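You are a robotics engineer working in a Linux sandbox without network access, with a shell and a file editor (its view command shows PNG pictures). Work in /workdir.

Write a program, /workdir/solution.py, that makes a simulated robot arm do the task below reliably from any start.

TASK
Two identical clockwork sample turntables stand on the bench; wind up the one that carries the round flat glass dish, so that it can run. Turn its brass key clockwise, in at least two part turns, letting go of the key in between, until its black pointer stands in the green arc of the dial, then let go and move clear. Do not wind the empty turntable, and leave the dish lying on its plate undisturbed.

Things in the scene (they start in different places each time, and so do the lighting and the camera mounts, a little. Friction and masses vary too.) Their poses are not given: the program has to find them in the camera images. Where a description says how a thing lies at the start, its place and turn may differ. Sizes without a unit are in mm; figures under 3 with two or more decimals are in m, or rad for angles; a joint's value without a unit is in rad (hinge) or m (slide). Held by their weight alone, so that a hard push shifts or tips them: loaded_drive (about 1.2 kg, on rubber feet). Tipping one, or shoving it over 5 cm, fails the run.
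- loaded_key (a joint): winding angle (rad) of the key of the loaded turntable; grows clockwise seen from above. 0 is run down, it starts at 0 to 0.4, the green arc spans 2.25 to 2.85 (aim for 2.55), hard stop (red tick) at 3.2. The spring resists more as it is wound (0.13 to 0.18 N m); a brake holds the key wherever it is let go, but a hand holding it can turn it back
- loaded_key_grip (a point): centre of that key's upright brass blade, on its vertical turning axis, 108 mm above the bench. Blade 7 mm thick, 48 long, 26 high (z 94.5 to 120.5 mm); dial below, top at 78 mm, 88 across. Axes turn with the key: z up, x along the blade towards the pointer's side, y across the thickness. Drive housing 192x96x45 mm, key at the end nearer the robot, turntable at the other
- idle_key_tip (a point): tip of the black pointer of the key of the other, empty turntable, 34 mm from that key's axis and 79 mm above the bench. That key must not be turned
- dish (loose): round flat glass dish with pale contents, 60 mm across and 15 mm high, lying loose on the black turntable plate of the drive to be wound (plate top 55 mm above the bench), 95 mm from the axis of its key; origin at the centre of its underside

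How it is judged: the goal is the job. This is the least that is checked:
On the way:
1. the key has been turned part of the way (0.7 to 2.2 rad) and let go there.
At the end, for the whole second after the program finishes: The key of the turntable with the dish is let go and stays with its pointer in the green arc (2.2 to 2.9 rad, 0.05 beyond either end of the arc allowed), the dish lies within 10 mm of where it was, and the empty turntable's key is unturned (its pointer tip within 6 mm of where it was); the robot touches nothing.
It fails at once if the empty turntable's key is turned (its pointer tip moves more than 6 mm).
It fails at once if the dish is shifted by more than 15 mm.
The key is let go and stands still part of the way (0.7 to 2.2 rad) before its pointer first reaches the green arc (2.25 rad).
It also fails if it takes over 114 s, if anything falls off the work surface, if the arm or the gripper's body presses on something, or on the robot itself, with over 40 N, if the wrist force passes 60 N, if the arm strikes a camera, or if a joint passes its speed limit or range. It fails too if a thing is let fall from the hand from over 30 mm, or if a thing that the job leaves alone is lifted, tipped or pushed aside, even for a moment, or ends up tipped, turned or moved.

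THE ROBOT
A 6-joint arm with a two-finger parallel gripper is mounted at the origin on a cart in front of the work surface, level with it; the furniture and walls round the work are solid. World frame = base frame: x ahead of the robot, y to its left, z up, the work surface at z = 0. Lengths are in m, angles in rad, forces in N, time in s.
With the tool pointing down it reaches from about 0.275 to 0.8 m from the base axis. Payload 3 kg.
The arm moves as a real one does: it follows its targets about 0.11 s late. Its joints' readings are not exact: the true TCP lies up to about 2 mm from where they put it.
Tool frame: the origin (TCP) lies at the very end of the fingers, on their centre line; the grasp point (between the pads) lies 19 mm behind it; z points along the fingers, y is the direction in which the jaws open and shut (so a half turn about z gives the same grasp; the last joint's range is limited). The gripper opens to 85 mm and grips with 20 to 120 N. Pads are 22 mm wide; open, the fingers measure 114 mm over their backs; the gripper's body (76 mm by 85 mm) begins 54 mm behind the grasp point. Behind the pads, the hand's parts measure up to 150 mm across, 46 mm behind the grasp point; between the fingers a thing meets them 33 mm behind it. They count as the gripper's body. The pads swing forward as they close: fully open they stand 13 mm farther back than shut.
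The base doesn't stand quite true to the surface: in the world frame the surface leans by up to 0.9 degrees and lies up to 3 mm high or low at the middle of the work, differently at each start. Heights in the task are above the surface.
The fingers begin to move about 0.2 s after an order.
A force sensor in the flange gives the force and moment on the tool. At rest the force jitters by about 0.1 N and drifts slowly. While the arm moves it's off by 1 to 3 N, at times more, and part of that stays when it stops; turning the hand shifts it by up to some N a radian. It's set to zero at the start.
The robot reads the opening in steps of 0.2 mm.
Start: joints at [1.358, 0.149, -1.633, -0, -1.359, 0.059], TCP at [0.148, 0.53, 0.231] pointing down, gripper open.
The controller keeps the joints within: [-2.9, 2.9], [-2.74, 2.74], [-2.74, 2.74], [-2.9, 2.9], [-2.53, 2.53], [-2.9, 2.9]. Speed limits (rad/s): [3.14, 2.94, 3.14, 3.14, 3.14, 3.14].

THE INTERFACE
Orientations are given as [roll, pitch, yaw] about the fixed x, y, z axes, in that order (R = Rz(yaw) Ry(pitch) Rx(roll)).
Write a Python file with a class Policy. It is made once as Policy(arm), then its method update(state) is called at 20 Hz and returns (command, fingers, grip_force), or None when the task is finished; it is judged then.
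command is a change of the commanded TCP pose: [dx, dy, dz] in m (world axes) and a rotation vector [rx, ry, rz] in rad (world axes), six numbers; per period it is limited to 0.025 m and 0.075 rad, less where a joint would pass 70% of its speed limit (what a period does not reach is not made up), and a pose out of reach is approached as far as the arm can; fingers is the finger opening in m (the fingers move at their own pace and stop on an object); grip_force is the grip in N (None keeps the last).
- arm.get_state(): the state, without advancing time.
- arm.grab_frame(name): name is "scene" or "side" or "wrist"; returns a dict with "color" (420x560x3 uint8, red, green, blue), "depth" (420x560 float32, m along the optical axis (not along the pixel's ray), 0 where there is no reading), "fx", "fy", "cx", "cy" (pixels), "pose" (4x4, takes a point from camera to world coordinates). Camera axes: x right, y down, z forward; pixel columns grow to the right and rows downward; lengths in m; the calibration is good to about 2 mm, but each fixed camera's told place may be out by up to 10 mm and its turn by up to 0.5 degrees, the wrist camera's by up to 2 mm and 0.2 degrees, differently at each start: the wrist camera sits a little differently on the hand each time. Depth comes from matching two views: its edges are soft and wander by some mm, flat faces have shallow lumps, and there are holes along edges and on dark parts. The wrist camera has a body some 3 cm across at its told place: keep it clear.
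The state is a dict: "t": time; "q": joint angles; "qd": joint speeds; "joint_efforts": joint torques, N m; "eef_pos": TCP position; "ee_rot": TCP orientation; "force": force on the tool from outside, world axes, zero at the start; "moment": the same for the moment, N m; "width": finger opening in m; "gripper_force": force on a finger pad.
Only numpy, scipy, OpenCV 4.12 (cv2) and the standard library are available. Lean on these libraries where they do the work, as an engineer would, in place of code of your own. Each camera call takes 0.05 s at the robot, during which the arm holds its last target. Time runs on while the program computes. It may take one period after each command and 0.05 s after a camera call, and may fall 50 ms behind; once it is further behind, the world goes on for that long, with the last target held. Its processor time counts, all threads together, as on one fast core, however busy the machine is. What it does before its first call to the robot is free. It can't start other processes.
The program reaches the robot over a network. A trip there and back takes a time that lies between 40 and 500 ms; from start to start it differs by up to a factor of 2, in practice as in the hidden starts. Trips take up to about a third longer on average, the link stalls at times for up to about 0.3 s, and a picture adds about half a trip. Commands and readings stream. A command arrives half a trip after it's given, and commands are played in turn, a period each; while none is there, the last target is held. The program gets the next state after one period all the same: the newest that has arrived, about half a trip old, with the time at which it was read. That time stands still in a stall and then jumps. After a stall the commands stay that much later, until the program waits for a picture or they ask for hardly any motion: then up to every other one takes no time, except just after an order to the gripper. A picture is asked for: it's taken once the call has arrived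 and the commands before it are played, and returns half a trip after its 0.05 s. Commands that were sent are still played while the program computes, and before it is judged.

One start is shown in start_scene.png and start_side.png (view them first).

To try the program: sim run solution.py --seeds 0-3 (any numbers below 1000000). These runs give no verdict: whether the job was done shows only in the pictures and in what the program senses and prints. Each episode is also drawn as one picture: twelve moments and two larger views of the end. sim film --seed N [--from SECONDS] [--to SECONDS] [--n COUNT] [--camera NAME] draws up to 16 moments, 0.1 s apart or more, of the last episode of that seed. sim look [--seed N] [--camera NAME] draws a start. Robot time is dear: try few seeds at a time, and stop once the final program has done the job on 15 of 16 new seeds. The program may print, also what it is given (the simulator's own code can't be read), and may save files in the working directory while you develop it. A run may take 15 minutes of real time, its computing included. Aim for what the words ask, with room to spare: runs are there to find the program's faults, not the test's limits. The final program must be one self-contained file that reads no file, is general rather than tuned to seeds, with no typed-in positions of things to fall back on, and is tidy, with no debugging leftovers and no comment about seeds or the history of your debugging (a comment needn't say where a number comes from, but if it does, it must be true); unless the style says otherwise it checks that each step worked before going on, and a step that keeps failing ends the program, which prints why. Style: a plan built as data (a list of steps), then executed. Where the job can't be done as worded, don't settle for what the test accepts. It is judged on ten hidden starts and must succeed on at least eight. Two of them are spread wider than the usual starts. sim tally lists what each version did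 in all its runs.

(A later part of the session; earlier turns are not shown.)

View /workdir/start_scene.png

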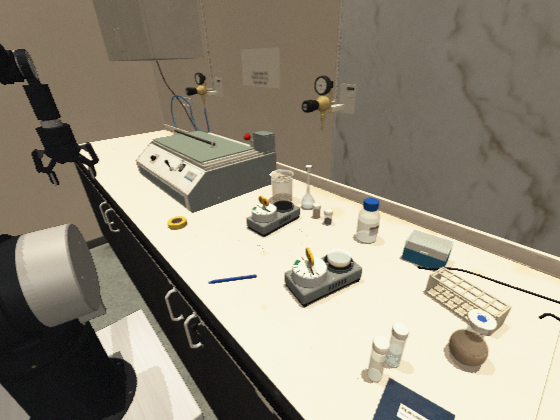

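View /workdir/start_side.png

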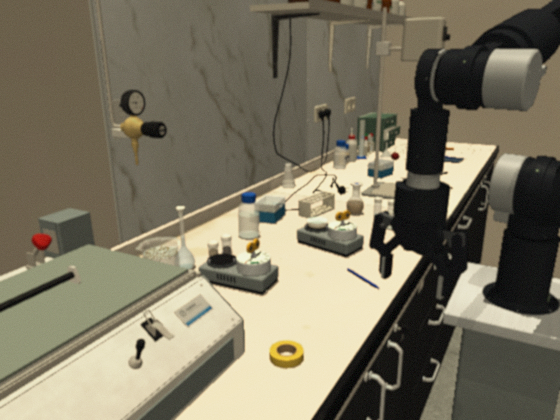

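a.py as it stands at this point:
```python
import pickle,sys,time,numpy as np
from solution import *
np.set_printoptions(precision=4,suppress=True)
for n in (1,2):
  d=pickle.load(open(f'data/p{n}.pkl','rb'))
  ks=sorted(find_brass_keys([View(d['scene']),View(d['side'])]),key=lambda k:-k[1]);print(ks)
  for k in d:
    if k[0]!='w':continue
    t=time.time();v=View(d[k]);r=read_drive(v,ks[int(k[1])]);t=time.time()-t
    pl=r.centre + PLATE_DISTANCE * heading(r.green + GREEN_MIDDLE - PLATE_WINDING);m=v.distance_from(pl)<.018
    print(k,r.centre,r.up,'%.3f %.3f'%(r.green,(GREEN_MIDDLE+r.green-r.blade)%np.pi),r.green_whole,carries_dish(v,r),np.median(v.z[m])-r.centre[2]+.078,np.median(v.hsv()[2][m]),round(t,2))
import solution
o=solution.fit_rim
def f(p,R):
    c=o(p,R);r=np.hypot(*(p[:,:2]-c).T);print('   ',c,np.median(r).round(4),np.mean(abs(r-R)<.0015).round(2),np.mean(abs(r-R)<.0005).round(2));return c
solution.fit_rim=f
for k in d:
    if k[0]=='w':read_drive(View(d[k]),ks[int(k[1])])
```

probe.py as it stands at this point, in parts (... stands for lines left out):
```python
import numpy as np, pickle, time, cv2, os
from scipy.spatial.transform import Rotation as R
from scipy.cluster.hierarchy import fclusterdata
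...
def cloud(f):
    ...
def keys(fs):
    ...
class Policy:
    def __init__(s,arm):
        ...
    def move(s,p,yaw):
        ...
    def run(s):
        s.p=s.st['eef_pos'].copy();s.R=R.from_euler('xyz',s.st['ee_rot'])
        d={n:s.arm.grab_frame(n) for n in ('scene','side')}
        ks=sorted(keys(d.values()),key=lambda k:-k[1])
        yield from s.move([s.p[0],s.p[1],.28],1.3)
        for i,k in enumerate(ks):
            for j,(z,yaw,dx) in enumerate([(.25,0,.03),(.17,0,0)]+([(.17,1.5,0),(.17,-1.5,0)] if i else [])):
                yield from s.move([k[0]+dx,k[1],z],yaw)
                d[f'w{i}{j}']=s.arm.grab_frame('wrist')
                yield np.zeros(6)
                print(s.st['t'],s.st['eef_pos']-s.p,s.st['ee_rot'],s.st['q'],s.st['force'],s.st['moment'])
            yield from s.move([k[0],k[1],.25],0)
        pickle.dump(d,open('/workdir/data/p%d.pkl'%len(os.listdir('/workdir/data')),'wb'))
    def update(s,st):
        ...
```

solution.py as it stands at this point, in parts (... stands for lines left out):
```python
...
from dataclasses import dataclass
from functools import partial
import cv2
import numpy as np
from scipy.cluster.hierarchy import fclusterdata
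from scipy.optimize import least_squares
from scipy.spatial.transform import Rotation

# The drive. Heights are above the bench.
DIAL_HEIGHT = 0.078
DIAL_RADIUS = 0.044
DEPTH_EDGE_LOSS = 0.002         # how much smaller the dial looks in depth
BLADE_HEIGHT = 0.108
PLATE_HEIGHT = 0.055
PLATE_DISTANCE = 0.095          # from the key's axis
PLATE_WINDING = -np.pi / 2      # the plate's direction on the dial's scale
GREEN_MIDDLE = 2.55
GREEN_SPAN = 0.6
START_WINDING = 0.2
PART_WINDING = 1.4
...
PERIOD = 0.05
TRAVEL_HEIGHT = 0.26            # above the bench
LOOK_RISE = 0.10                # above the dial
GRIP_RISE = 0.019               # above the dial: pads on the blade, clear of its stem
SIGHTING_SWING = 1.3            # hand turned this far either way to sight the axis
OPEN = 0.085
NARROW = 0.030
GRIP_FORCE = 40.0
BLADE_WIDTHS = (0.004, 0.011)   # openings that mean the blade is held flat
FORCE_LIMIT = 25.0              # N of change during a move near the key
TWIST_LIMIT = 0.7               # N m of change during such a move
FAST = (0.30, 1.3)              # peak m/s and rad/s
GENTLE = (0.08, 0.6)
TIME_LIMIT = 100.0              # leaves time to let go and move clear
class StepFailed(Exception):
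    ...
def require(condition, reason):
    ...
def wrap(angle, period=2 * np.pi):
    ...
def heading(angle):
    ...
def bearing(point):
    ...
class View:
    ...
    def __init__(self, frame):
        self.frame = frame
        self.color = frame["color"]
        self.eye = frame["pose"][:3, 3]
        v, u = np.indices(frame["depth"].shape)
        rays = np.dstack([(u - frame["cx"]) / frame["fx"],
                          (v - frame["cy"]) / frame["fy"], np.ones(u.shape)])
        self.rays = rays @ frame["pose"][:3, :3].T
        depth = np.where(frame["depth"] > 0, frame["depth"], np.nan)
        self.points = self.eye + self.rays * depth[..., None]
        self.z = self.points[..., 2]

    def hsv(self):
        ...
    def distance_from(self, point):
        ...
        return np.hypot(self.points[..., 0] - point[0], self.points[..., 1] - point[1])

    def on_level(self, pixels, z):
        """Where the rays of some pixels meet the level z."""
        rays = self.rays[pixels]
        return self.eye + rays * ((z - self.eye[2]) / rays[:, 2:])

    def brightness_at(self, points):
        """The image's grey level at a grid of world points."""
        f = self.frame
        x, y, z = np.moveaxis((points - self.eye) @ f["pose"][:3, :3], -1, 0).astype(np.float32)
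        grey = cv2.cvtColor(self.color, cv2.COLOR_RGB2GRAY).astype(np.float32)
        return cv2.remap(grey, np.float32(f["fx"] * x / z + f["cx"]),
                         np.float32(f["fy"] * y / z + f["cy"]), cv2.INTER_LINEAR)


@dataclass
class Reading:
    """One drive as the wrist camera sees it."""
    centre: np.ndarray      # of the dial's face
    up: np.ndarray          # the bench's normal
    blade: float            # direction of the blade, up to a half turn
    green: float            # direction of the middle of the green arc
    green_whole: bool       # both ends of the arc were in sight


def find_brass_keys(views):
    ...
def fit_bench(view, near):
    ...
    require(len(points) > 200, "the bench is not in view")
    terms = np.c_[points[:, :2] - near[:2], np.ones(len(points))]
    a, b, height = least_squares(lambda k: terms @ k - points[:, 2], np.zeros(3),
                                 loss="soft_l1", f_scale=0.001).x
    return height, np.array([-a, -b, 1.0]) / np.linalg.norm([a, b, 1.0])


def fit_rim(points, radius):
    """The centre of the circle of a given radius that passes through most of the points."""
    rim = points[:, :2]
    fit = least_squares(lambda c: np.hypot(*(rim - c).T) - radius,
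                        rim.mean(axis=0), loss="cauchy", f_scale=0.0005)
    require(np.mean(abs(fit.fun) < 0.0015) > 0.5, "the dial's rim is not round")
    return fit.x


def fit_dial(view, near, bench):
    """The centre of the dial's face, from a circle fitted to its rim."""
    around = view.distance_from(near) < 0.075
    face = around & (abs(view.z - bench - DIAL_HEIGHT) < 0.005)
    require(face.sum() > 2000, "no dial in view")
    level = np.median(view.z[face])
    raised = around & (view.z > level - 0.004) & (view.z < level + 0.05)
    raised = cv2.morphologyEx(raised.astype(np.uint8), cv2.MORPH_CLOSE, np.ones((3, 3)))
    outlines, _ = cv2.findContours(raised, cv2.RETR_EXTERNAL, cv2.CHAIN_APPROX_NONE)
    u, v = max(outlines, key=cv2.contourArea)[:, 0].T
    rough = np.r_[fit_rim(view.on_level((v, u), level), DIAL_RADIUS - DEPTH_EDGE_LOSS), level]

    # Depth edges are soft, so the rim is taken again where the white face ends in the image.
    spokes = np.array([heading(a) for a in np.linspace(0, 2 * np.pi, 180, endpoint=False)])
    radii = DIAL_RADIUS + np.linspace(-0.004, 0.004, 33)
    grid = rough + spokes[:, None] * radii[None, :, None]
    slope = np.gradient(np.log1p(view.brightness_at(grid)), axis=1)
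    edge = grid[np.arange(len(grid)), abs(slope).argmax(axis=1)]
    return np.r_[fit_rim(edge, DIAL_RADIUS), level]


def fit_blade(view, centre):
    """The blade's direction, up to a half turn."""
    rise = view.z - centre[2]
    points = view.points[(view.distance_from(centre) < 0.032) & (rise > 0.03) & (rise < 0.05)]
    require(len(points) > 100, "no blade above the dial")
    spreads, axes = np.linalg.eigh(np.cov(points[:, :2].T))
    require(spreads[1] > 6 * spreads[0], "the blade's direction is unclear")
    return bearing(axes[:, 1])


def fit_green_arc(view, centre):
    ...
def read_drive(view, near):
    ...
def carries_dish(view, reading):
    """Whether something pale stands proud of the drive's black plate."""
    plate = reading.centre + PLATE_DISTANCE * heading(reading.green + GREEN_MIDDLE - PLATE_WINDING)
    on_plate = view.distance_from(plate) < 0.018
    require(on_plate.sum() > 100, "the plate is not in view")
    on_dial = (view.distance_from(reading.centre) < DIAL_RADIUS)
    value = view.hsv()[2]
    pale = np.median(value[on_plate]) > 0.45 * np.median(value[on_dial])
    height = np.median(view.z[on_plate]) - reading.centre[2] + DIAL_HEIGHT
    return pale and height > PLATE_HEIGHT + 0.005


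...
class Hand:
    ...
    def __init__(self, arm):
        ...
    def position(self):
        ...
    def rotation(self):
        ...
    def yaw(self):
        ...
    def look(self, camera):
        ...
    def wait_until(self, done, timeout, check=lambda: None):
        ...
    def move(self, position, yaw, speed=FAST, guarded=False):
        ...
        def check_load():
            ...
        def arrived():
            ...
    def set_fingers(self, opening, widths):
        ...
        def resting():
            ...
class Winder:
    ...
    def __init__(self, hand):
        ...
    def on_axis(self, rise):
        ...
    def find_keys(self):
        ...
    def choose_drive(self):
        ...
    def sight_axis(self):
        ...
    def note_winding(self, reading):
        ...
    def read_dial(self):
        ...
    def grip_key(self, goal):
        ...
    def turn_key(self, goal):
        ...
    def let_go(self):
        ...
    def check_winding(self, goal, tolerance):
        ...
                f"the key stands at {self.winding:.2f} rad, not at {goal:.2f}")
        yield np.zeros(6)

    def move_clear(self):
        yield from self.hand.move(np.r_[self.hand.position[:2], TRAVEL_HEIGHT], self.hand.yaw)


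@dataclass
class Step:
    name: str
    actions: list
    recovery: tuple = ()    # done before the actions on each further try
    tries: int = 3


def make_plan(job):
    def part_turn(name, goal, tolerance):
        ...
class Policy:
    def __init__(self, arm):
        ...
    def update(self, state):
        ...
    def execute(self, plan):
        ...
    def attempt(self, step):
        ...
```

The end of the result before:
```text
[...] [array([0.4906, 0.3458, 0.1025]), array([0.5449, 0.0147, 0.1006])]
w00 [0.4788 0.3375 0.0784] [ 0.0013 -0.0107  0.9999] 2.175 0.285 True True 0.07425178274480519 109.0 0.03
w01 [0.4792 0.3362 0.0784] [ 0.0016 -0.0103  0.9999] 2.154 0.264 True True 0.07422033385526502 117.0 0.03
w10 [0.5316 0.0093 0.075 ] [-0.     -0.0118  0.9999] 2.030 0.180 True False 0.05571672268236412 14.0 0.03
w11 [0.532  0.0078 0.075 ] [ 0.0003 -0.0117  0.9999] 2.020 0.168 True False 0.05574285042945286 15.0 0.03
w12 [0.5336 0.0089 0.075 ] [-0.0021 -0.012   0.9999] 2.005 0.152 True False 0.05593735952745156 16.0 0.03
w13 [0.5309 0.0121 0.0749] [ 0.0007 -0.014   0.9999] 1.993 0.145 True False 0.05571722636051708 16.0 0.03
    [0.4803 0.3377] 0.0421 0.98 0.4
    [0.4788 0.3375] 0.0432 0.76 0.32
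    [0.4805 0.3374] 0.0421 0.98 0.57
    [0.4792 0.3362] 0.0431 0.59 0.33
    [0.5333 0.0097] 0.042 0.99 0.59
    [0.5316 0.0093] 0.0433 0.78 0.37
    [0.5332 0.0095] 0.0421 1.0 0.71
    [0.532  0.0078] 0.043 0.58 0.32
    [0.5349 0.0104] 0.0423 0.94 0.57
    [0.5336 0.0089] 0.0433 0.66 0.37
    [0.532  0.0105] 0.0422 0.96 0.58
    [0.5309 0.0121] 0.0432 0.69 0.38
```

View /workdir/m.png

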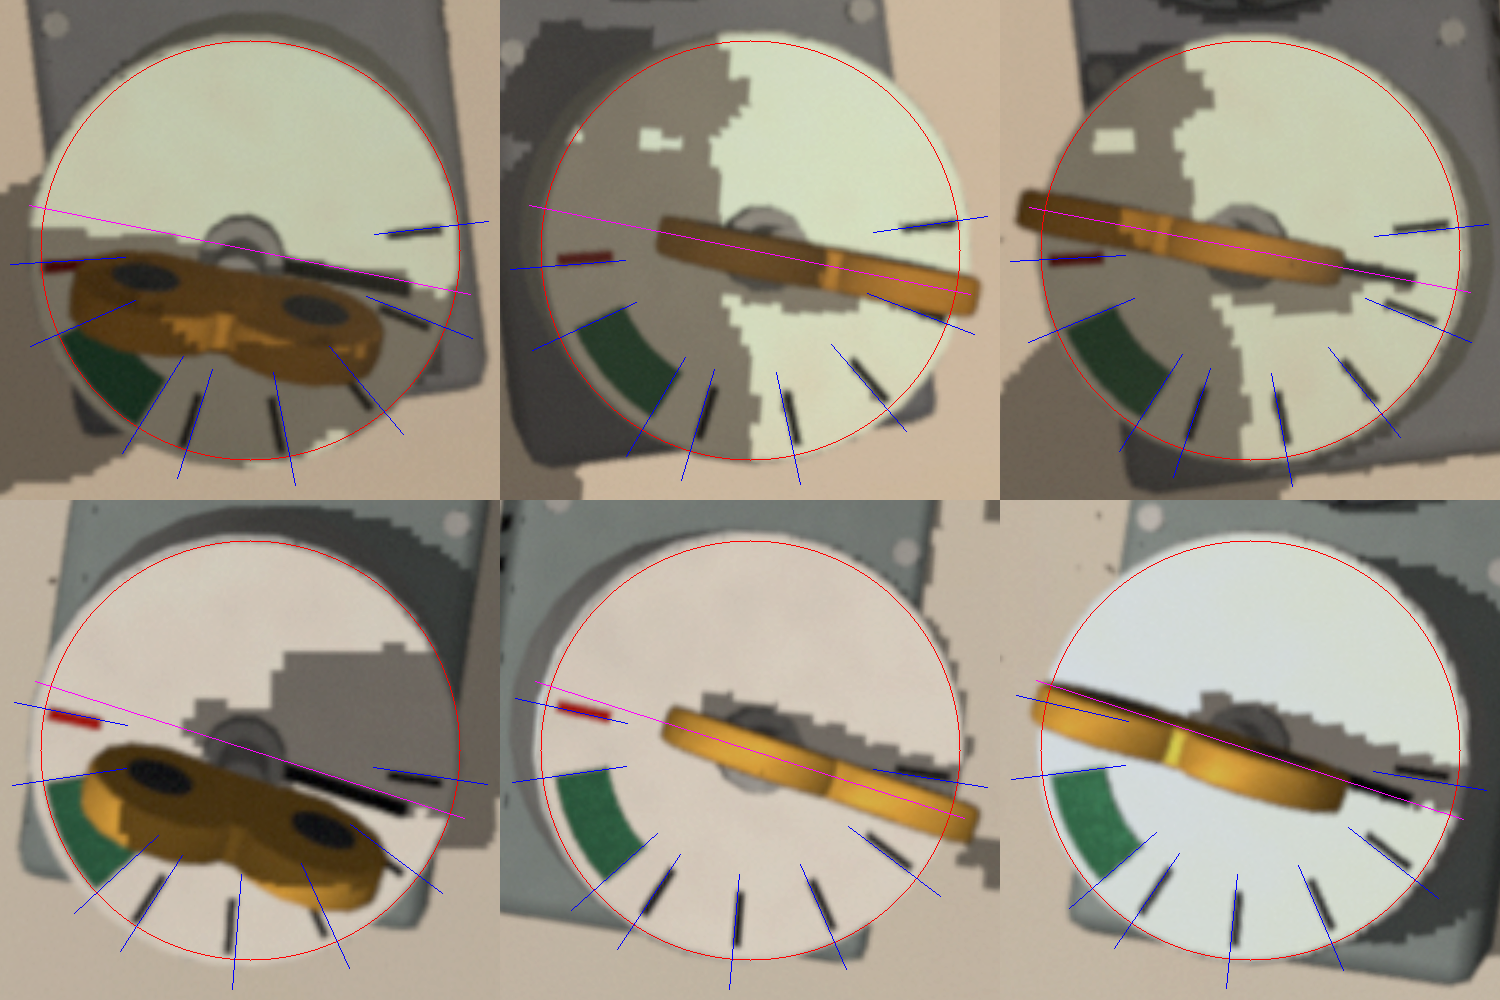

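```bash
cd /workdir; python3 - <<'E'
s=open('solution.py').read()
s=s.replace("        self.frame = frame\n","")
a=s.index('\n    def brightness_at');b=s.index('\n\n@dataclass\nclass Reading')
s=s[:a]+s[b:]
a=s.index('def fit_rim');b=s.index('def fit_dial');s=s[:a]+s[b:]
a=s.index('    rough = np.r_[fit_rim');b=s.index('def fit_blade')
s=s[:a]+'''    rim = view.on_level((v, u), level)[:, :2]
    fit = least_squares(lambda c: np.hypot(*(rim - c).T) - RIM_RADIUS,
                        rim.mean(axis=0), loss="cauchy", f_scale=0.0007)
    require(np.mean(abs(fit.fun) < 0.0015) > 0.6, "the dial's rim is not round")
    return np.r_[fit.x, level] + RIM_BIAS * heading(bearing(fit.x - view.eye[:2]))


'''+s[b:]
s=s.replace("DIAL_RADIUS = 0.044\nDEPTH_EDGE_LOSS = 0.002         # how much smaller the dial looks in depth\n","RIM_RADIUS = 0.042              # soft depth edges make the dial look this small\nRIM_BIAS = 0.0015               # and this much nearer to the camera\n")
s=s.replace("(view.distance_from(reading.centre) < DIAL_RADIUS)","view.distance_from(reading.centre) < RIM_RADIUS")
open('solution.py','w').write(s)
E
sed -i '/^import solution/,$d' a.py; python3 a.py
cat > tail.py <<'E'

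import pickle,os
np.set_printoptions(precision=4,suppress=True,linewidth=150)
_P=Policy;_rd=read_drive;LOG={'st':[],'fr':[],'rd':[]}
def read_drive(view,near):
    r=_rd(view,near);LOG['rd'].append((len(LOG['fr'])-1,vars(r)));return r
class Policy(_P):
    def __init__(s,arm):
        super().__init__(arm)
        def look(c):
            f=arm.grab_frame(c);LOG['fr'].append(f);return View(f)
        s.hand.look=look
    def update(s,st):
        r=super().update(st);LOG['st'].append((dict(st),s.hand.opening))
        if r is None:
            print('camerr',s.job.camera_error,'lean',s.hand.lean.as_rotvec(),'c',s.job.centre)
            pickle.dump(LOG,open('/workdir/data/r%03d.pkl'%len(os.listdir('/workdir/data')),'wb'))
        return r
E
cat solution.py tail.py > dev.py; sim run dev.py --seeds 1-2; ls data
```

```text
[array([0.532 , 0.3432, 0.1057]), array([ 0.5907, -0.0435,  0.1023])]
w00 [0.5298 0.3475 0.0769] [ 0.0172 -0.0023  0.9998] 2.115 0.127 True False 0.05439066072488939 27.0 0.03
w01 [0.5298 0.3472 0.0771] [ 0.0175 -0.0022  0.9998] 2.105 0.137 True False 0.054426291560451895 20.0 0.05
w10 [ 0.5863 -0.0372  0.0769] [ 0.0158 -0.0032  0.9999] 2.307 0.339 True True 0.07300454071603223 110.0 0.03
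w11 [ 0.5862 -0.0376  0.077 ] [ 0.0158 -0.003   0.9999] 2.298 0.335 True True 0.07291059171809469 114.0 0.03
w12 [ 0.5862 -0.0396  0.0772] [ 0.0151 -0.0006  0.9999] 2.280 0.318 True True 0.0728370120573802 124.0 0.03
w13 [ 0.5881 -0.0374  0.0771] [ 0.013  -0.0039  0.9999] 2.277 0.304 True True 0.07298689700775615 118.0 0.03
[array([0.4906, 0.3458, 0.1025]), array([0.5449, 0.0147, 0.1006])]
w00 [0.4788 0.3378 0.0784] [ 0.0013 -0.0107  0.9999] 2.180 0.290 True True 0.07428432644119291 109.0 0.03
w01 [0.479  0.3375 0.0784] [ 0.0016 -0.0103  0.9999] 2.170 0.280 True True 0.07424064620420202 117.0 0.02
w10 [0.5318 0.0099 0.075 ] [-0.     -0.0118  0.9999] 2.042 0.192 True False 0.055732999551084975 14.0 0.03
w11 [0.5317 0.0097 0.075 ] [ 0.0003 -0.0117  0.9999] 2.034 0.182 True False 0.05579853987577636 15.0 0.03
w12 [0.5343 0.009  0.075 ] [-0.0021 -0.012   0.9999] 2.024 0.171 True False 0.05596059290762319 16.0 0.03
w13 [0.532  0.0121 0.0749] [ 0.0007 -0.014   0.9999] 2.020 0.172 True False 0.05574868866233822 16.0 0.03
seed 1: ran (45.58 s)
  peaks (forces smoothed over 0.04 s; joint_speed as a share of its limit): {'wrist_N': 14.75, 'joint_speed': 0.41}
  printed:
    the key is let go at 1.39 rad
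    the key is let go at 2.54 rad
    done: the pointer stands in the green arc
    camerr [-0.0013  0.0008] lean [0.0023 0.0143 0.    ] c [ 0.5872 -0.0376  0.0771]
seed 2: ran (59.75 s)
  peaks (forces smoothed over 0.04 s; joint_speed as a share of its limit): {'wrist_N': 16.76, 'joint_speed': 0.41}
  printed:
    the key is let go at 1.40 rad
    wind the key into the green arc: the arm did not reach its target
    the key is let go at 2.53 rad
    done: the pointer stands in the green arc
    camerr [-0.0017 -0.001 ] lean [0.0115 0.0004 0.    ] c [0.478  0.3414 0.0786]
seed 1 drawn, picture: /workdir/pics/film_5_1.png
seed 2 drawn, picture: /workdir/pics/film_5_2.png
2 run
p0.pkl
p1.pkl
p2.pkl
r003.pkl
r004.pkl
```

View /workdir/pics/film_5_2.png

```bash
cd /workdir; cat > c.py <<'E'
import pickle,sys,numpy as np
np.set_printoptions(precision=4,suppress=True,linewidth=200)
L=pickle.load(open(sys.argv[1],'rb'))
for i,r in L['rd']:print(i,r)
for s,o in L['st'][::int(sys.argv[2])]:
    if s['eef_pos'][2]<.105:print('%.2f'%s['t'],s['eef_pos'],'%.3f'%s['ee_rot'][2],s['force'].round(1),s['moment'].round(2),o,'%.4f %.0f'%(s['width'],s['gripper_force']),'%.3f'%abs(s['qd']).max())
E
python3 c.py data/r003.pkl 4; python3 c.py data/r004.pkl 4
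```

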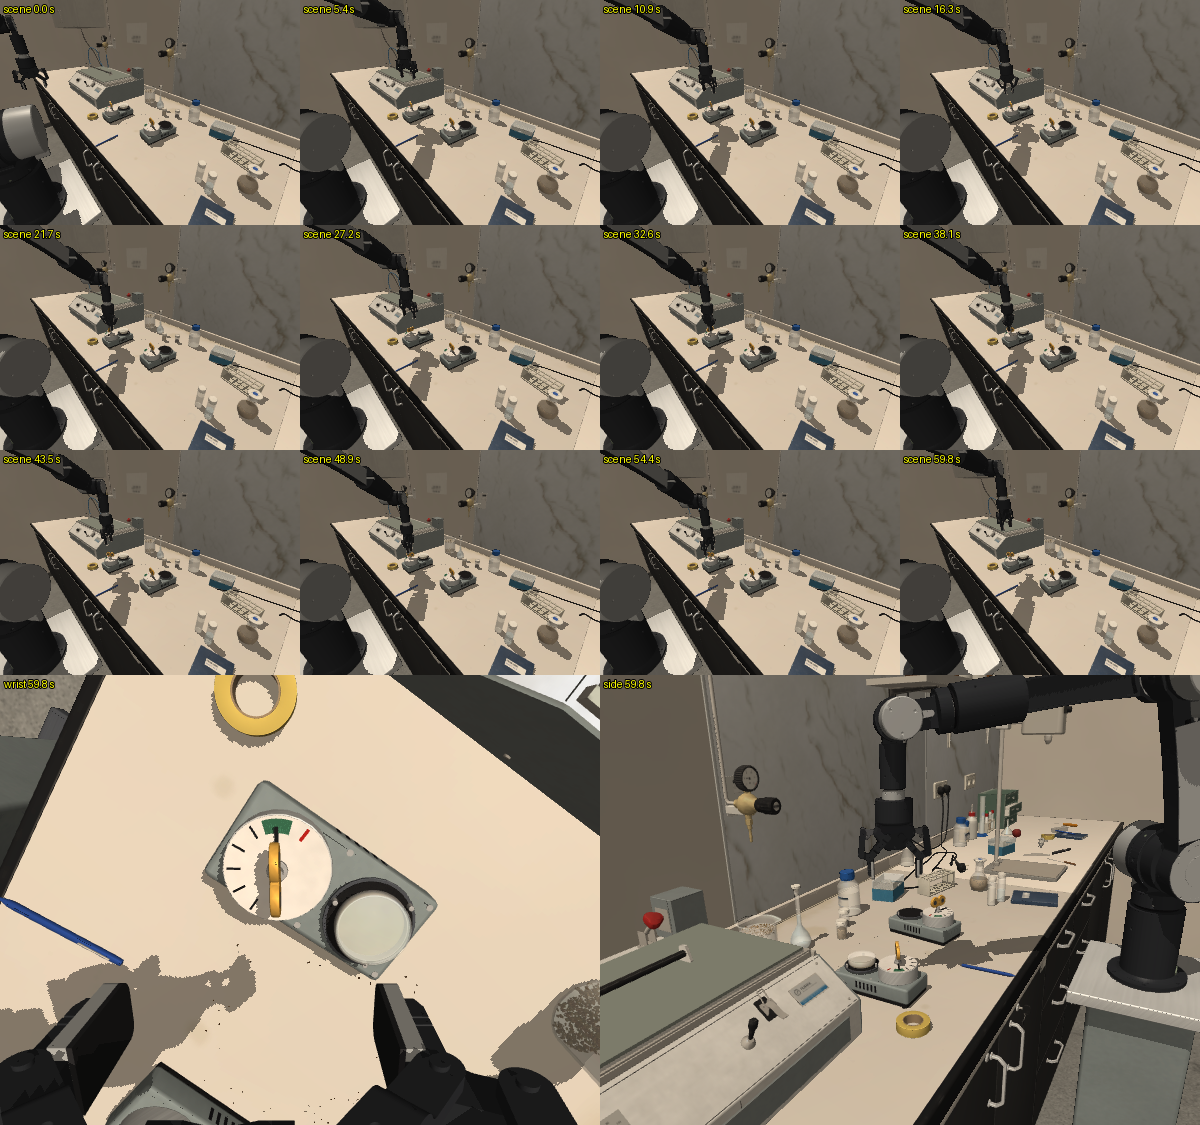

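```text
2 {'centre': array([0.5293, 0.3469, 0.0769]), 'up': array([ 0.0176, -0.0018,  0.9998]), 'blade': np.float64(1.3910799433746448), 'green': np.float64(2.0949588074742316), 'green_whole': np.True_}
3 {'centre': array([ 0.5859, -0.0371,  0.0768]), 'up': array([ 0.016 , -0.0033,  0.9999]), 'blade': np.float64(1.3830823745197982), 'green': np.float64(2.2880046210119374), 'green_whole': np.True_}
4 {'centre': array([ 0.5881, -0.037 ,  0.0771]), 'up': array([ 0.0132, -0.0038,  0.9999]), 'blade': np.float64(1.3813835665656873), 'green': np.float64(2.2864570736747605), 'green_whole': np.True_}
5 {'centre': array([ 0.5864, -0.0394,  0.0771]), 'up': array([ 0.0155, -0.0008,  0.9999]), 'blade': np.float64(1.3762945192234926), 'green': np.float64(2.2961685402299423), 'green_whole': np.True_}
6 {'centre': array([ 0.5858, -0.0379,  0.0771]), 'up': array([ 0.0161, -0.0027,  0.9999]), 'blade': np.float64(-2.8315178909437453), 'green': np.float64(2.2938831511461313), 'green_whole': np.True_}
7 {'centre': array([ 0.587 , -0.0361,  0.0771]), 'up': array([ 0.0144, -0.0042,  0.9999]), 'blade': np.float64(2.294614714018854), 'green': np.float64(2.2829589109606383), 'green_whole': np.True_}
20.66 [ 0.588  -0.0393  0.0968] 1.374 [ 0.7 -0.8  0.5] [ 0.02 -0.02 -0.02] 0.03 0.0299 0 0.021
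20.85 [ 0.5881 -0.0389  0.0963] 1.373 [ 0.1 -0.4  0.7] [ 0.01 -0.01 -0.01] 0.03 0.0299 0 0.003
21.03 [ 0.5881 -0.0389  0.0963] 1.373 [ 0.  -0.3  0.7] [ 0.01 -0.02  0.  ] 0.0 0.0299 0 0.001
21.23 [ 0.5881 -0.0389  0.0963] 1.373 [ 0.2 -0.2  0.8] [ 0.01 -0.01 -0.01] 0.0 0.0299 0 0.002
21.44 [ 0.5881 -0.0389  0.0963] 1.373 [ 0.  -0.4  0.7] [ 0.   -0.01  0.  ] 0.0 0.0299 0 0.001
21.65 [ 0.5881 -0.0389  0.0963] 1.373 [ 0.1 -0.3  0.7] [ 0.02 -0.01 -0.01] 0.0 0.0253 0 0.003
21.84 [ 0.588  -0.0389  0.0964] 1.374 [-6.4  1.2  9.2] [0.17 1.22 0.13] 0.0 0.0061 44 0.002
22.05 [ 0.588  -0.0389  0.0964] 1.374 [-6.1  0.8  8.7] [0.19 1.23 0.13] 0.0 0.0061 44 0.002
22.19 [ 0.588  -0.0389  0.0964] 1.374 [-6.1  1.1  8.8] [0.18 1.23 0.13] 0.0 0.0061 44 0.002
22.46 [ 0.588  -0.0389  0.0964] 1.374 [-6.2  0.8  8.8] [0.19 1.22 0.13] 0.0 0.0061 44 0.002
22.65 [ 0.588  -0.0389  0.0964] 1.371 [-6.4  0.9  8.8] [0.18 1.22 0.14] 0.0 0.0061 44 0.066
22.83 [ 0.588  -0.0389  0.0964] 1.352 [-5.5  1.1  8.5] [0.19 1.23 0.13] 0.0 0.0061 44 0.122
23.05 [ 0.588  -0.0389  0.0964] 1.303 [-6.9  2.3  8.3] [0.19 1.24 0.15] 0.0 0.0061 44 0.305
23.24 [ 0.588  -0.0389  0.0964] 1.233 [-6.3  1.   8.2] [0.15 1.26 0.14] 0.0 0.0061 44 0.409
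23.43 [ 0.588  -0.0389  0.0964] 1.144 [-6.5  1.6  8.3] [0.15 1.26 0.15] 0.0 0.0061 44 0.490
23.64 [ 0.588  -0.0389  0.0964] 1.034 [-7.8  0.6  8.5] [0.14 1.32 0.15] 0.0 0.0061 44 0.550
23.85 [ 0.588  -0.0389  0.0963] 0.914 [-5.6  0.1 13.4] [0.18 0.95 0.14] 0.0 0.0061 45 0.579
24.04 [ 0.5879 -0.0389  0.0963] 0.800 [-6.4  0.7 12.8] [0.17 0.99 0.16] 0.0 0.0061 45 0.585
24.23 [ 0.5879 -0.0389  0.0963] 0.688 [-7.5  1.1 13.6] [0.19 1.02 0.17] 0.0 0.0061 45 0.564
24.45 [ 0.5879 -0.0389  0.0963] 0.568 [-7.9  0.5 13.7] [0.19 1.05 0.16] 0.0 0.0061 45 0.513
24.60 [ 0.5879 -0.0389  0.0963] 0.494 [-8.1  0.8 13.2] [0.18 1.07 0.16] 0.0 0.0061 45 0.460
24.81 [ 0.5879 -0.0389  0.0963] 0.406 [-8.2  1.1 13.7] [0.2  1.1  0.16] 0.0 0.0061 45 0.363
25.04 [ 0.5879 -0.0389  0.0963] 0.336 [-8.7  1.1 13.7] [0.21 1.12 0.15] 0.0 0.0061 45 0.219
25.24 [ 0.5879 -0.0389  0.0963] 0.306 [-8.9  1.8 14.2] [0.21 1.11 0.16] 0.0 0.0061 45 0.074
25.43 [ 0.5879 -0.0389  0.0963] 0.301 [-8.8  1.9 14.1] [0.22 1.11 0.16] 0.0 0.0061 45 0.005
25.65 [ 0.5879 -0.0389  0.0963] 0.301 [-8.8  2.  13.8] [0.21 1.12 0.16] 0.085 0.0061 45 0.001
25.82 [ 0.5879 -0.0389  0.0963] 0.301 [-9.   1.8 13.8] [0.22 1.12 0.16] 0.085 0.0061 45 0.001
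26.04 [ 0.5879 -0.0389  0.0963] 0.301 [-8.9  1.7 13.9] [0.21 1.12 0.15] 0.085 0.0061 45 0.003
26.25 [ 0.5878 -0.0389  0.096 ] 0.300 [-2.5  0.9 -0.2] [0.02 0.   0.01] 0.085 0.0232 0 0.004
26.40 [ 0.5877 -0.0389  0.096 ] 0.299 [-2.3  0.8  0.2] [-0.    0.    0.02] 0.085 0.0456 0 0.002
26.62 [ 0.5878 -0.0396  0.0961] 0.300 [-2.4  0.2 -0.2] [ 0.   -0.01  0.  ] 0.085 0.0766 0 0.003
26.80 [ 0.5878 -0.039   0.0961] 0.301 [-2.9 -0.7  0.4] [-0.    0.01 -0.01] 0.085 0.0850 0 0.012
27.06 [ 0.5879 -0.0382  0.0961] 0.303 [-2.8 -0.  -0.3] [-0.    0.01 -0.01] 0.085 0.0850 0 0.002
27.20 [ 0.5879 -0.0382  0.0961] 0.303 [-2.8 -0.4 -0.3] [-0.01  0.    0.01] 0.085 0.0850 0 0.001
27.43 [ 0.5876 -0.0382  0.0954] 0.303 [-2.8  0.2 -0.4] [-0.01  0.02  0.01] 0.085 0.0850 0 0.002
27.64 [ 0.5876 -0.0382  0.0954] 0.303 [-2.9  0.1 -0.6] [-0.    0.02 -0.  ] 0.085 0.0850 0 0.003
27.86 [ 0.5846 -0.0381  0.0961] 0.303 [-2.3  0.5 -0.5] [0.01 0.01 0.01] 0.085 0.0850 0 0.120
32.94 [ 0.5872 -0.0389  0.1003] 0.309 [-2.8  0.4  1.1] [0. 0. 0.] 0.03 0.0299 0 0.071
33.14 [ 0.5871 -0.0389  0.0958] 0.309 [-3.6 -0.4 -0.4] [-0.01  0.01 -0.  ] 0.03 0.0299 0 0.011
33.33 [ 0.5872 -0.0389  0.0956] 0.309 [-3.5 -0.2  0.4] [ 0.01 -0.01  0.  ] 0.0 0.0299 0 0.002
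33.53 [ 0.5872 -0.0389  0.0956] 0.309 [-3.6 -0.4  0.1] [-0.03  0.   -0.  ] 0.0 0.0299 0 0.003
33.73 [ 0.5873 -0.0379  0.0956] 0.311 [-3.2 -0.5  0. ] [0. 0. 0.] 0.0 0.0299 0 0.003
33.93 [ 0.5873 -0.0377  0.0956] 0.311 [-3.1 -0.3  0.1] [ 0.    0.01 -0.  ] 0.0 0.0299 0 0.001
34.14 [ 0.5875 -0.0378  0.0956] 0.311 [-2.4 -7.2  6.6] [-1.28 -0.04 -0.03] 0.0 0.0061 46 0.014
34.34 [ 0.5875 -0.0378  0.0957] 0.311 [-4.  -5.1  4.1] [-0.95  0.13 -0.04] 0.0 0.0061 45 0.002
34.52 [ 0.5875 -0.0378  0.0957] 0.311 [-4.  -5.2  4.1] [-0.94  0.14 -0.03] 0.0 0.0061 45 0.002
34.74 [ 0.5875 -0.0378  0.0957] 0.311 [-3.9 -4.9  4.1] [-0.96  0.14 -0.04] 0.0 0.0061 45 0.002
34.94 [ 0.5875 -0.0378  0.0957] 0.310 [-4.  -5.5  4.4] [-0.96  0.14  0.01] 0.0 0.0061 45 0.056
35.14 [ 0.5875 -0.0378  0.0957] 0.287 [-3.7 -4.3  4.6] [-0.93  0.11  0.18] 0.0 0.0061 45 0.183
35.33 [ 0.5875 -0.0378  0.0957] 0.242 [-3.6 -5.   4.2] [-0.89  0.13  0.15] 0.0 0.0061 45 0.295
35.55 [ 0.5875 -0.0378  0.0957] 0.167 [-4.4 -4.2  3.8] [-0.84  0.14  0.17] 0.0 0.0061 45 0.377
35.75 [ 0.5875 -0.0378  0.0957] 0.079 [-4.4 -4.2  4.5] [-0.78  0.12  0.16] 0.0 0.0061 45 0.478
35.96 [ 0.5875 -0.0378  0.0957] -0.029 [-4.8 -3.3  5. ] [-0.7   0.1   0.16] 0.0 0.0061 45 0.539
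36.14 [ 0.5875 -0.0378  0.0957] -0.133 [-4.9 -2.6  4.4] [-0.64  0.09  0.17] 0.0 0.0061 45 0.574
36.34 [ 0.5875 -0.0378  0.0957] -0.239 [-4.3 -2.3  3.7] [-0.57  0.05  0.16] 0.0 0.0061 45 0.549
36.52 [ 0.5875 -0.0378  0.0957] -0.341 [-4.8 -1.9  3. ] [-0.49  0.01  0.13] 0.0 0.0061 45 0.578
36.71 [ 0.5875 -0.0378  0.0957] -0.452 [-4.7 -0.8  4.5] [-0.45 -0.06  0.15] 0.0 0.0061 45 0.557
36.95 [ 0.5875 -0.0378  0.0957] -0.583 [-4.4 -0.2  4.2] [-0.39 -0.13  0.14] 0.0 0.0061 45 0.501
37.13 [ 0.5875 -0.0378  0.0957] -0.671 [-4.6  0.9  2.7] [-0.33 -0.16  0.12] 0.0 0.0061 45 0.433
37.28 [ 0.5875 -0.0378  0.0957] -0.732 [-4.2  1.1  3.7] [-0.31 -0.22  0.14] 0.0 0.0061 45 0.367
37.55 [ 0.5875 -0.0378  0.0957] -0.812 [-4.   1.2  3.1] [-0.28 -0.28  0.13] 0.0 0.0061 45 0.215
37.73 [ 0.5875 -0.0378  0.0957] -0.840 [-3.7  2.   3.1] [-0.28 -0.28  0.11] 0.0 0.0061 45 0.086
37.92 [ 0.5875 -0.0378  0.0957] -0.846 [-4.   2.1  3.3] [-0.26 -0.3   0.12] 0.0 0.0061 45 0.006
38.14 [ 0.5875 -0.0378  0.0957] -0.847 [-3.9  1.9  3.3] [-0.26 -0.29  0.11] 0.085 0.0061 45 0.002
38.33 [ 0.5875 -0.0378  0.0957] -0.847 [-4.   2.1  3.2] [-0.26 -0.29  0.11] 0.085 0.0061 45 0.003
38.50 [ 0.5875 -0.0378  0.0957] -0.847 [-3.9  1.8  3.1] [-0.26 -0.31  0.12] 0.085 0.0061 45 0.001
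38.75 [ 0.5874 -0.0377  0.0956] -0.847 [-5.2  3.5 -0.6] [ 0.03  0.03 -0.06] 0.085 0.0097 0 0.005
38.95 [ 0.5875 -0.0377  0.0956] -0.847 [-5.3  3.1 -0.1] [ 0.02  0.01 -0.06] 0.085 0.0394 0 0.003
39.14 [ 0.5872 -0.0377  0.0956] -0.847 [-5.4  3.3  0.2] [ 0.02  0.02 -0.07] 0.085 0.0675 0 0.020
39.35 [ 0.587  -0.0377  0.0956] -0.847 [-5.1  3.3  0.1] [ 0.02  0.02 -0.07] 0.085 0.0850 0 0.002
39.56 [ 0.587  -0.0377  0.0956] -0.847 [-5.3  2.9  0.3] [ 0.02  0.02 -0.06] 0.085 0.0850 0 0.003
39.74 [ 0.587  -0.0377  0.0956] -0.847 [-5.3  3.2  0. ] [ 0.01  0.01 -0.06] 0.085 0.0850 0 0.001
39.85 [ 0.587  -0.0377  0.0956] -0.847 [-5.   3.3 -0.1] [ 0.02  0.01 -0.06] 0.085 0.0850 0 0.003
40.15 [ 0.5866 -0.0377  0.0956] -0.847 [-5.2  3.7  0.3] [ 0.01  0.02 -0.05] 0.085 0.0850 0 0.038
40.30 [ 0.5851 -0.0377  0.0958] -0.847 [-5.4  3.  -0.8] [ 0.02  0.02 -0.07] 0.085 0.0850 0 0.050
2 {'centre': array([0.4788, 0.3376, 0.0784]), 'up': array([ 0.0009, -0.0107,  0.9999]), 'blade': np.float64(1.2929683921743735), 'green': np.float64(2.1634411554197066), 'green_whole': np.True_}
3 {'centre': array([0.4784, 0.3389, 0.0785]), 'up': array([ 0.0021, -0.0115,  0.9999]), 'blade': np.float64(1.2987767073198517), 'green': np.float64(2.166329563905274), 'green_whole': np.True_}
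4 {'centre': array([0.4818, 0.3373, 0.0786]), 'up': array([-0.0012, -0.0114,  0.9999]), 'blade': np.float64(1.2899077388040965), 'green': np.float64(2.149046137964059), 'green_whole': np.True_}
5 {'centre': array([0.4774, 0.3383, 0.0785]), 'up': array([ 0.0012, -0.0105,  0.9999]), 'blade': np.float64(-2.9773356976256777), 'green': np.float64(2.156045038958953), 'green_whole': np.True_}
6 {'centre': array([0.4763, 0.3421, 0.0785]), 'up': array([ 0.0021, -0.0119,  0.9999]), 'blade': np.float64(2.1694740822011447), 'green': np.float64(2.1488981552108584), 'green_whole': np.True_}
7 {'centre': array([0.4797, 0.3405, 0.0786]), 'up': array([-0.001 , -0.0118,  0.9999]), 'blade': np.float64(2.1552352864109228), 'green': np.float64(2.132172681129861), 'green_whole': np.True_}
17.62 [0.4798 0.3391 0.0987] 1.289 [ 0.6 -0.9  0.2] [ 0.  0. -0.] 0.03 0.0299 0 0.034
17.90 [0.4799 0.3392 0.0976] 1.289 [-0.2 -0.2  0.3] [-0.02 -0.01  0.  ] 0.0 0.0299 0 0.003
18.02 [0.4799 0.3392 0.0976] 1.289 [-0.1 -0.5  0.4] [-0.   -0.01 -0.01] 0.0 0.0299 0 0.003
18.29 [0.4799 0.3392 0.0976] 1.289 [-0.  -0.5  0.4] [-0.02  0.   -0.  ] 0.0 0.0299 0 0.002
18.48 [0.4799 0.3393 0.0976] 1.289 [-0.  -0.3  0.4] [-0.01 -0.02 -0.01] 0.0 0.0299 0 0.001
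18.65 [0.4799 0.3392 0.0976] 1.289 [ 0.  -0.2  0.4] [-0.01 -0.01 -0.  ] 0.0 0.0240 0 0.002
18.89 [0.4801 0.3393 0.0977] 1.289 [-1.2 -1.6  7.3] [-0.31  0.35  0.08] 0.0 0.0061 45 0.004
18.97 [0.4801 0.3394 0.0977] 1.289 [-1.1 -1.5  7.1] [-0.37  0.3   0.09] 0.0 0.0061 45 0.002
19.30 [0.4801 0.3394 0.0977] 1.289 [-1.1 -1.6  7.2] [-0.34  0.32  0.09] 0.0 0.0061 45 0.002
19.48 [0.4801 0.3394 0.0977] 1.289 [-1.4 -1.5  7.1] [-0.34  0.32  0.09] 0.0 0.0061 45 0.003
19.69 [0.4801 0.3394 0.0977] 1.289 [-1.3 -1.8  7. ] [-0.36  0.32  0.09] 0.0 0.0061 45 0.001
19.86 [0.4801 0.3394 0.0977] 1.277 [-1.4 -2.2  6.1] [-0.34  0.28  0.13] 0.0 0.0061 45 0.144
20.09 [0.4801 0.3393 0.0977] 1.224 [-0.6 -2.7  5.9] [-0.39  0.05  0.13] 0.0 0.0061 45 0.293
20.27 [0.4802 0.3393 0.0977] 1.164 [ 0.9 -2.4  5.1] [-0.43 -0.18  0.14] 0.0 0.0061 45 0.387
20.49 [0.4802 0.3393 0.0977] 1.064 [ 3.3 -2.8  4.7] [-0.53 -0.56  0.15] 0.0 0.0061 45 0.479
20.68 [0.4802 0.3393 0.0977] 0.969 [ 4.4 -3.6  4.4] [-0.64 -0.87  0.13] 0.0 0.0061 45 0.532
20.87 [0.4803 0.3393 0.0977] 0.861 [ 6.  -5.7  3.6] [-0.75 -1.18  0.13] 0.0 0.0061 45 0.568
21.10 [0.4803 0.3393 0.0977] 0.724 [ 6.8 -4.5  3.9] [-0.83 -1.31  0.14] 0.0 0.0061 45 0.584
21.28 [0.4803 0.3393 0.0977] 0.616 [ 4.9 -4.5  3.8] [-0.73 -1.08  0.15] 0.0 0.0061 45 0.573
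21.48 [0.4803 0.3393 0.0977] 0.502 [ 4.8 -6.   5. ] [-0.83 -1.1   0.11] 0.0 0.0061 45 0.541
21.69 [0.4803 0.3393 0.0977] 0.393 [ 4.5 -6.1  5.1] [-0.96 -1.09  0.13] 0.0 0.0061 45 0.481
21.88 [0.4802 0.3393 0.0977] 0.310 [ 4.6 -7.5  5. ] [-0.99 -1.02  0.12] 0.0 0.0061 45 0.405
22.02 [0.4803 0.3393 0.0977] 0.256 [ 4.9 -8.2  4.8] [-1.11 -1.06  0.14] 0.0 0.0061 45 0.338
22.23 [0.4802 0.3393 0.0977] 0.197 [ 4.  -6.3  5.2] [-1.06 -0.9   0.14] 0.0 0.0061 45 0.216
22.48 [0.4802 0.3393 0.0977] 0.165 [ 3.2 -8.3  5. ] [-1.14 -0.95  0.12] 0.0 0.0061 45 0.042
22.68 [0.4802 0.3392 0.0977] 0.162 [ 3.5 -8.5  4.7] [-1.16 -0.96  0.12] 0.085 0.0061 45 0.002
22.83 [0.4802 0.3392 0.0977] 0.162 [ 3.  -8.3  4.6] [-1.16 -0.96  0.11] 0.085 0.0061 45 0.002
23.07 [0.4802 0.3393 0.0977] 0.162 [ 3.3 -8.3  4.8] [-1.16 -0.95  0.12] 0.085 0.0061 45 0.001
23.29 [0.4802 0.3393 0.0977] 0.162 [ 3.3 -8.4  5.1] [-1.16 -0.96  0.12] 0.085 0.0061 45 0.001
23.44 [0.48   0.3393 0.0975] 0.161 [-1.4 -2.3  1. ] [ 0.01 -0.03 -0.02] 0.085 0.0121 0 0.036
23.62 [0.4796 0.3389 0.097 ] 0.159 [-1.3 -1.8  0.4] [-0.   -0.02 -0.02] 0.085 0.0381 0 0.006
23.88 [0.4796 0.339  0.097 ] 0.158 [-1.4 -1.7  0.8] [-0.   -0.01 -0.02] 0.085 0.0766 0 0.002
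24.09 [0.4796 0.339  0.097 ] 0.158 [-1.6 -1.3  0.7] [-0.02 -0.01 -0.03] 0.085 0.0850 0 0.002
24.25 [0.4796 0.339  0.0971] 0.158 [-1.3 -1.5  0.6] [-0.01 -0.01 -0.03] 0.085 0.0850 0 0.002
24.45 [0.4796 0.339  0.0971] 0.158 [-1.3 -1.6  0.9] [-0.01 -0.01 -0.03] 0.085 0.0850 0 0.002
24.68 [0.4796 0.339  0.097 ] 0.158 [-1.3 -1.6  0.9] [-0.01 -0.02 -0.02] 0.085 0.0850 0 0.002
24.85 [0.4796 0.339  0.097 ] 0.158 [-1.5 -1.7  0.8] [-0.01 -0.01 -0.02] 0.085 0.0850 0 0.002
25.06 [0.4776 0.3374 0.0978] 0.158 [-1.3 -0.8 -1.2] [ 0.01 -0.01 -0.01] 0.085 0.0850 0 0.090
30.07 [0.4769 0.3412 0.1   ] 0.171 [-0.6 -1.6 -0.7] [ 0.02 -0.   -0.01] 0.03 0.0299 0 0.058
30.27 [0.4768 0.3413 0.097 ] 0.171 [-1.3 -1.   0.4] [-0.01 -0.01 -0.02] 0.03 0.0299 0 0.005
30.45 [0.4769 0.3414 0.097 ] 0.171 [-1.1 -0.9  0.6] [-0.01 -0.02 -0.02] 0.0 0.0299 0 0.002
30.63 [0.4769 0.3414 0.0971] 0.171 [-1.6 -0.8  0.3] [ 0.   -0.01 -0.02] 0.0 0.0299 0 0.001
30.63 [0.4769 0.3414 0.0971] 0.171 [-1.6 -0.8  0.3] [ 0.   -0.01 -0.02] 0.0 0.0299 0 0.001
31.08 [0.4769 0.3414 0.0971] 0.171 [-1.  -0.8  0.4] [-0.01 -0.01 -0.02] 0.0 0.0299 0 0.002
31.27 [0.4771 0.3411 0.0972] 0.171 [  3.3 -13.3  11.8] [-2.2  -0.63 -0.06] 0.0 0.0080 6 0.014
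31.46 [0.4766 0.3416 0.0967] 0.171 [ 0.5 -1.6  1. ] [-0.16 -0.28 -0.03] 0.0 0.0061 43 0.003
31.67 [0.4766 0.3416 0.0967] 0.171 [ 0.7 -1.7  1. ] [-0.14 -0.27 -0.02] 0.0 0.0061 43 0.002
31.80 [0.4766 0.3416 0.0967] 0.171 [ 0.7 -1.5  0.9] [-0.14 -0.26 -0.03] 0.0 0.0061 43 0.001
32.03 [0.4766 0.3415 0.0967] 0.171 [ 0.3 -1.2  0.9] [-0.14 -0.26 -0.03] 0.0 0.0061 43 0.002
32.24 [0.4766 0.3416 0.0967] 0.171 [ 0.5 -1.6  0.8] [-0.13 -0.27 -0.03] 0.0 0.0061 43 0.020
32.48 [0.4766 0.3416 0.0967] 0.137 [-1.2 -1.   1.5] [ 0.1  -0.29  0.11] 0.0 0.0061 43 0.219
32.66 [0.4766 0.3416 0.0967] 0.086 [0.2 0.6 0.5] [ 0.43 -0.26  0.14] 0.0 0.0061 43 0.278
32.86 [0.4766 0.3417 0.0967] 0.020 [-0.4  3.8  0.8] [ 0.85 -0.27  0.15] 0.0 0.0061 43 0.396
33.06 [0.4766 0.3417 0.0967] -0.070 [-0.6  4.9  1.4] [ 1.26 -0.25  0.15] 0.0 0.0061 43 0.483
33.27 [0.4766 0.3418 0.0968] -0.179 [-0.7  6.   3. ] [ 1.56 -0.27  0.16] 0.0 0.0061 43 0.543
33.48 [0.4767 0.3418 0.0968] -0.297 [-1.   7.7  5.3] [ 1.84 -0.36  0.16] 0.0 0.0061 43 0.575
33.65 [0.4768 0.3419 0.0968] -0.400 [-1.8  7.8  6.3] [ 1.97 -0.13  0.18] 0.0 0.0061 43 0.580
33.88 [0.4768 0.342  0.0968] -0.532 [-0.7  9.4  8.1] [ 2.23 -0.48  0.18] 0.0 0.0061 44 0.567
34.08 [0.477  0.3421 0.0969] -0.649 [ 0.1 11.   9.5] [ 2.3  -0.43  0.17] 0.0 0.0061 44 0.530
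34.26 [0.477  0.3421 0.0969] -0.730 [ 2.  10.8  9.5] [ 2.44 -0.8   0.18] 0.0 0.0061 44 0.446
34.46 [0.4771 0.3422 0.0969] -0.819 [ 2.  10.1 10.2] [ 2.44 -0.81  0.18] 0.0 0.0061 44 0.410
34.67 [0.4772 0.3422 0.0969] -0.898 [ 2.6 11.2  9.3] [ 2.36 -1.06  0.16] 0.0 0.0061 44 0.303
34.88 [0.4771 0.342  0.0968] -0.950 [-0.4  5.7  3.2] [ 1.34 -0.58  0.18] 0.0 0.0061 43 0.178
35.08 [0.4771 0.3421 0.0968] -0.972 [0.4 6.2 3.1] [ 1.37 -0.7   0.17] 0.0 0.0061 43 0.040
35.27 [0.4771 0.3421 0.0968] -0.975 [0.7 6.5 3.2] [ 1.37 -0.72  0.16] 0.0 0.0061 43 0.004
35.48 [0.4771 0.3421 0.0968] -0.975 [0.7 6.4 3. ] [ 1.37 -0.73  0.17] 0.0 0.0061 43 0.002
35.64 [0.4771 0.3421 0.0968] -0.975 [0.8 6.4 3. ] [ 1.37 -0.73  0.16] 0.0 0.0061 43 0.001
35.88 [0.4771 0.3421 0.0968] -0.975 [0.8 6.5 3.1] [ 1.37 -0.73  0.17] 0.0 0.0061 43 0.001
36.08 [0.4771 0.3421 0.0968] -0.975 [0.9 6.5 3.1] [ 1.37 -0.73  0.17] 0.0 0.0061 43 0.002
36.23 [0.4771 0.3421 0.0968] -0.975 [0.6 6.2 2.8] [ 1.37 -0.72  0.17] 0.0 0.0061 43 0.002
36.47 [0.4771 0.342  0.0968] -0.975 [0.7 6.6 3.1] [ 1.38 -0.71  0.16] 0.0 0.0061 43 0.002
36.68 [0.4771 0.3421 0.0968] -0.975 [0.9 6.4 2.8] [ 1.38 -0.74  0.16] 0.0 0.0061 43 0.004
36.88 [0.4771 0.342  0.0968] -0.975 [0.8 6.4 2.8] [ 1.36 -0.73  0.17] 0.0 0.0061 43 0.002
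37.07 [0.4771 0.3421 0.0968] -0.975 [0.8 6.7 2.9] [ 1.37 -0.72  0.16] 0.0 0.0061 43 0.001
37.27 [0.4771 0.3421 0.0968] -0.975 [1.  6.3 2.9] [ 1.37 -0.73  0.16] 0.0 0.0061 43 0.002
37.48 [0.4771 0.3421 0.0968] -0.975 [0.8 6.4 3.1] [ 1.38 -0.74  0.16] 0.0 0.0061 43 0.001
37.59 [0.4771 0.342  0.0968] -0.975 [0.8 6.4 3. ] [ 1.37 -0.73  0.17] 0.0 0.0061 43 0.002
37.84 [0.4771 0.342  0.0968] -0.975 [0.8 6.3 2.9] [ 1.37 -0.73  0.16] 0.0 0.0061 43 0.002
38.02 [0.4771 0.3421 0.0968] -0.975 [0.8 6.2 3.2] [ 1.38 -0.72  0.16] 0.085 0.0061 43 0.002
38.27 [0.4771 0.3421 0.0968] -0.975 [0.8 6.5 3.1] [ 1.36 -0.72  0.16] 0.085 0.0061 43 0.002
38.45 [0.4771 0.3421 0.0968] -0.975 [0.7 6.4 3.1] [ 1.37 -0.73  0.17] 0.085 0.0061 43 0.002
38.65 [0.4771 0.342  0.0968] -0.975 [0.8 6.6 2.9] [ 1.37 -0.74  0.17] 0.085 0.0061 43 0.003
38.85 [0.477  0.3419 0.0967] -0.975 [-2.2  0.5  0.3] [ 0.02 -0.02 -0.01] 0.085 0.0219 0 0.002
39.01 [0.4763 0.3414 0.0967] -0.975 [-2.   0.7  0.1] [-0.01 -0.01 -0.02] 0.085 0.0456 0 0.020
39.27 [0.477  0.3399 0.0965] -0.978 [-2.7 -0.3 -0.5] [ 0.   -0.03 -0.01] 0.085 0.0822 0 0.014
39.48 [0.4787 0.3392 0.0971] -0.979 [-2.5 -1.  -0.7] [ 0.01 -0.02 -0.01] 0.085 0.0850 0 0.003
39.67 [0.4789 0.3392 0.0973] -0.979 [-2.3 -0.9 -0.8] [ 0.01 -0.03 -0.01] 0.085 0.0850 0 0.002
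39.88 [0.479  0.3392 0.0974] -0.979 [-2.4 -0.8 -0.6] [-0.   -0.03  0.  ] 0.085 0.0850 0 0.001
40.06 [0.479  0.3392 0.0974] -0.979 [-2.7 -0.7 -0.8] [ 0.01 -0.03 -0.01] 0.085 0.0850 0 0.001
40.27 [0.4789 0.3386 0.098 ] -0.978 [-2.1 -1.2 -0.2] [ 0.01 -0.01  0.01] 0.085 0.0850 0 0.047
40.42 [0.4781 0.338  0.1005] -0.978 [-2.3 -0.1 -0.8] [-0.   -0.02 -0.01] 0.085 0.0850 0 0.089
49.22 [0.4779 0.3412 0.1039] 2.171 [-0.5  1.   0.9] [-0.01 -0.01  0.01] 0.03 0.0299 0 0.085
49.48 [0.4776 0.3416 0.0971] 2.170 [ 0.1  0.  -1. ] [-0.01  0.02 -0.  ] 0.03 0.0299 0 0.011
49.67 [0.4777 0.3417 0.097 ] 2.170 [ 0.4  0.7 -0.5] [-0.01  0.01  0.01] 0.0 0.0299 0 0.003
49.88 [0.4777 0.3417 0.097 ] 2.170 [ 0.3  0.5 -0.5] [-0.02  0.01  0.01] 0.0 0.0299 0 0.002
50.06 [0.4777 0.3417 0.097 ] 2.170 [ 0.2  0.6 -0.4] [-0.01  0.01  0.01] 0.0 0.0299 0 0.002
50.27 [0.4777 0.3417 0.097 ] 2.170 [ 0.1  0.5 -0.5] [-0.01  0.01  0.  ] 0.0 0.0299 0 0.002
50.48 [0.4777 0.3417 0.097 ] 2.170 [ 0.3  0.5 -0.5] [-0.02  0.02  0.01] 0.0 0.0080 0 0.001
50.67 [0.4777 0.3417 0.0971] 2.170 [-1.  -0.1  5.2] [-0.11  0.28 -0.02] 0.0 0.0061 44 0.001
50.84 [0.4777 0.3417 0.0971] 2.170 [-1.1 -0.3  5.1] [-0.11  0.28 -0.02] 0.0 0.0061 44 0.002
51.07 [0.4777 0.3417 0.0971] 2.170 [-1.2  0.   5.2] [-0.11  0.28 -0.01] 0.0 0.0061 44 0.003
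51.27 [0.4777 0.3417 0.0971] 2.170 [-1.1 -0.1  5.3] [-0.11  0.28 -0.02] 0.0 0.0061 44 0.002
51.45 [0.4777 0.3417 0.0971] 2.168 [-1.  -0.1  5.7] [-0.11  0.27  0.08] 0.0 0.0061 44 0.042
51.67 [0.4777 0.3417 0.0971] 2.157 [-1.1 -0.3  6.2] [-0.08  0.22  0.17] 0.0 0.0061 44 0.039
51.87 [0.4777 0.3417 0.0971] 2.154 [-1.5 -0.3  5.4] [-0.07  0.2   0.18] 0.0 0.0061 44 0.004
52.06 [0.4777 0.3417 0.0971] 2.154 [-1.3 -0.   5.4] [-0.06  0.21  0.18] 0.085 0.0061 44 0.002
52.27 [0.4777 0.3417 0.0971] 2.154 [-1.4  0.3  5.2] [-0.07  0.2   0.17] 0.085 0.0061 44 0.001
52.45 [0.4777 0.3417 0.0971] 2.154 [-1.2  0.2  5.4] [-0.08  0.2   0.17] 0.085 0.0061 44 0.002
52.65 [0.4776 0.3416 0.0969] 2.153 [-0.2  0.3 -0.1] [-0.01  0.    0.01] 0.085 0.0097 0 0.026
52.88 [0.4771 0.3412 0.0964] 2.151 [-0.7 -0.2  0.2] [-0.01 -0.    0.01] 0.085 0.0432 0 0.003
53.05 [0.4771 0.3412 0.0964] 2.151 [-0.4 -0.2 -0. ] [-0.   -0.   -0.02] 0.085 0.0688 0 0.002
53.25 [0.4771 0.3412 0.0964] 2.150 [-0.4 -0.  -0.1] [-0.01 -0.01  0.01] 0.085 0.0850 0 0.003
53.47 [0.4772 0.3412 0.0964] 2.150 [-0.2 -0.1 -0.2] [-0.01 -0.01  0.01] 0.085 0.0850 0 0.001
53.62 [0.4774 0.3415 0.0964] 2.150 [-0.8  1.   0.3] [-0.   -0.01  0.02] 0.085 0.0850 0 0.008
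53.86 [0.4775 0.3415 0.0964] 2.150 [-0.8  0.9  0.2] [-0.02 -0.01  0.03] 0.085 0.0850 0 0.002
54.08 [0.4775 0.3415 0.0964] 2.150 [-0.7  1.   0.2] [-0.02 -0.    0.01] 0.085 0.0850 0 0.001
54.24 [0.4777 0.3417 0.0989] 2.150 [-0.1  1.3 -1. ] [-0.   -0.01  0.02] 0.085 0.0850 0 0.069
```

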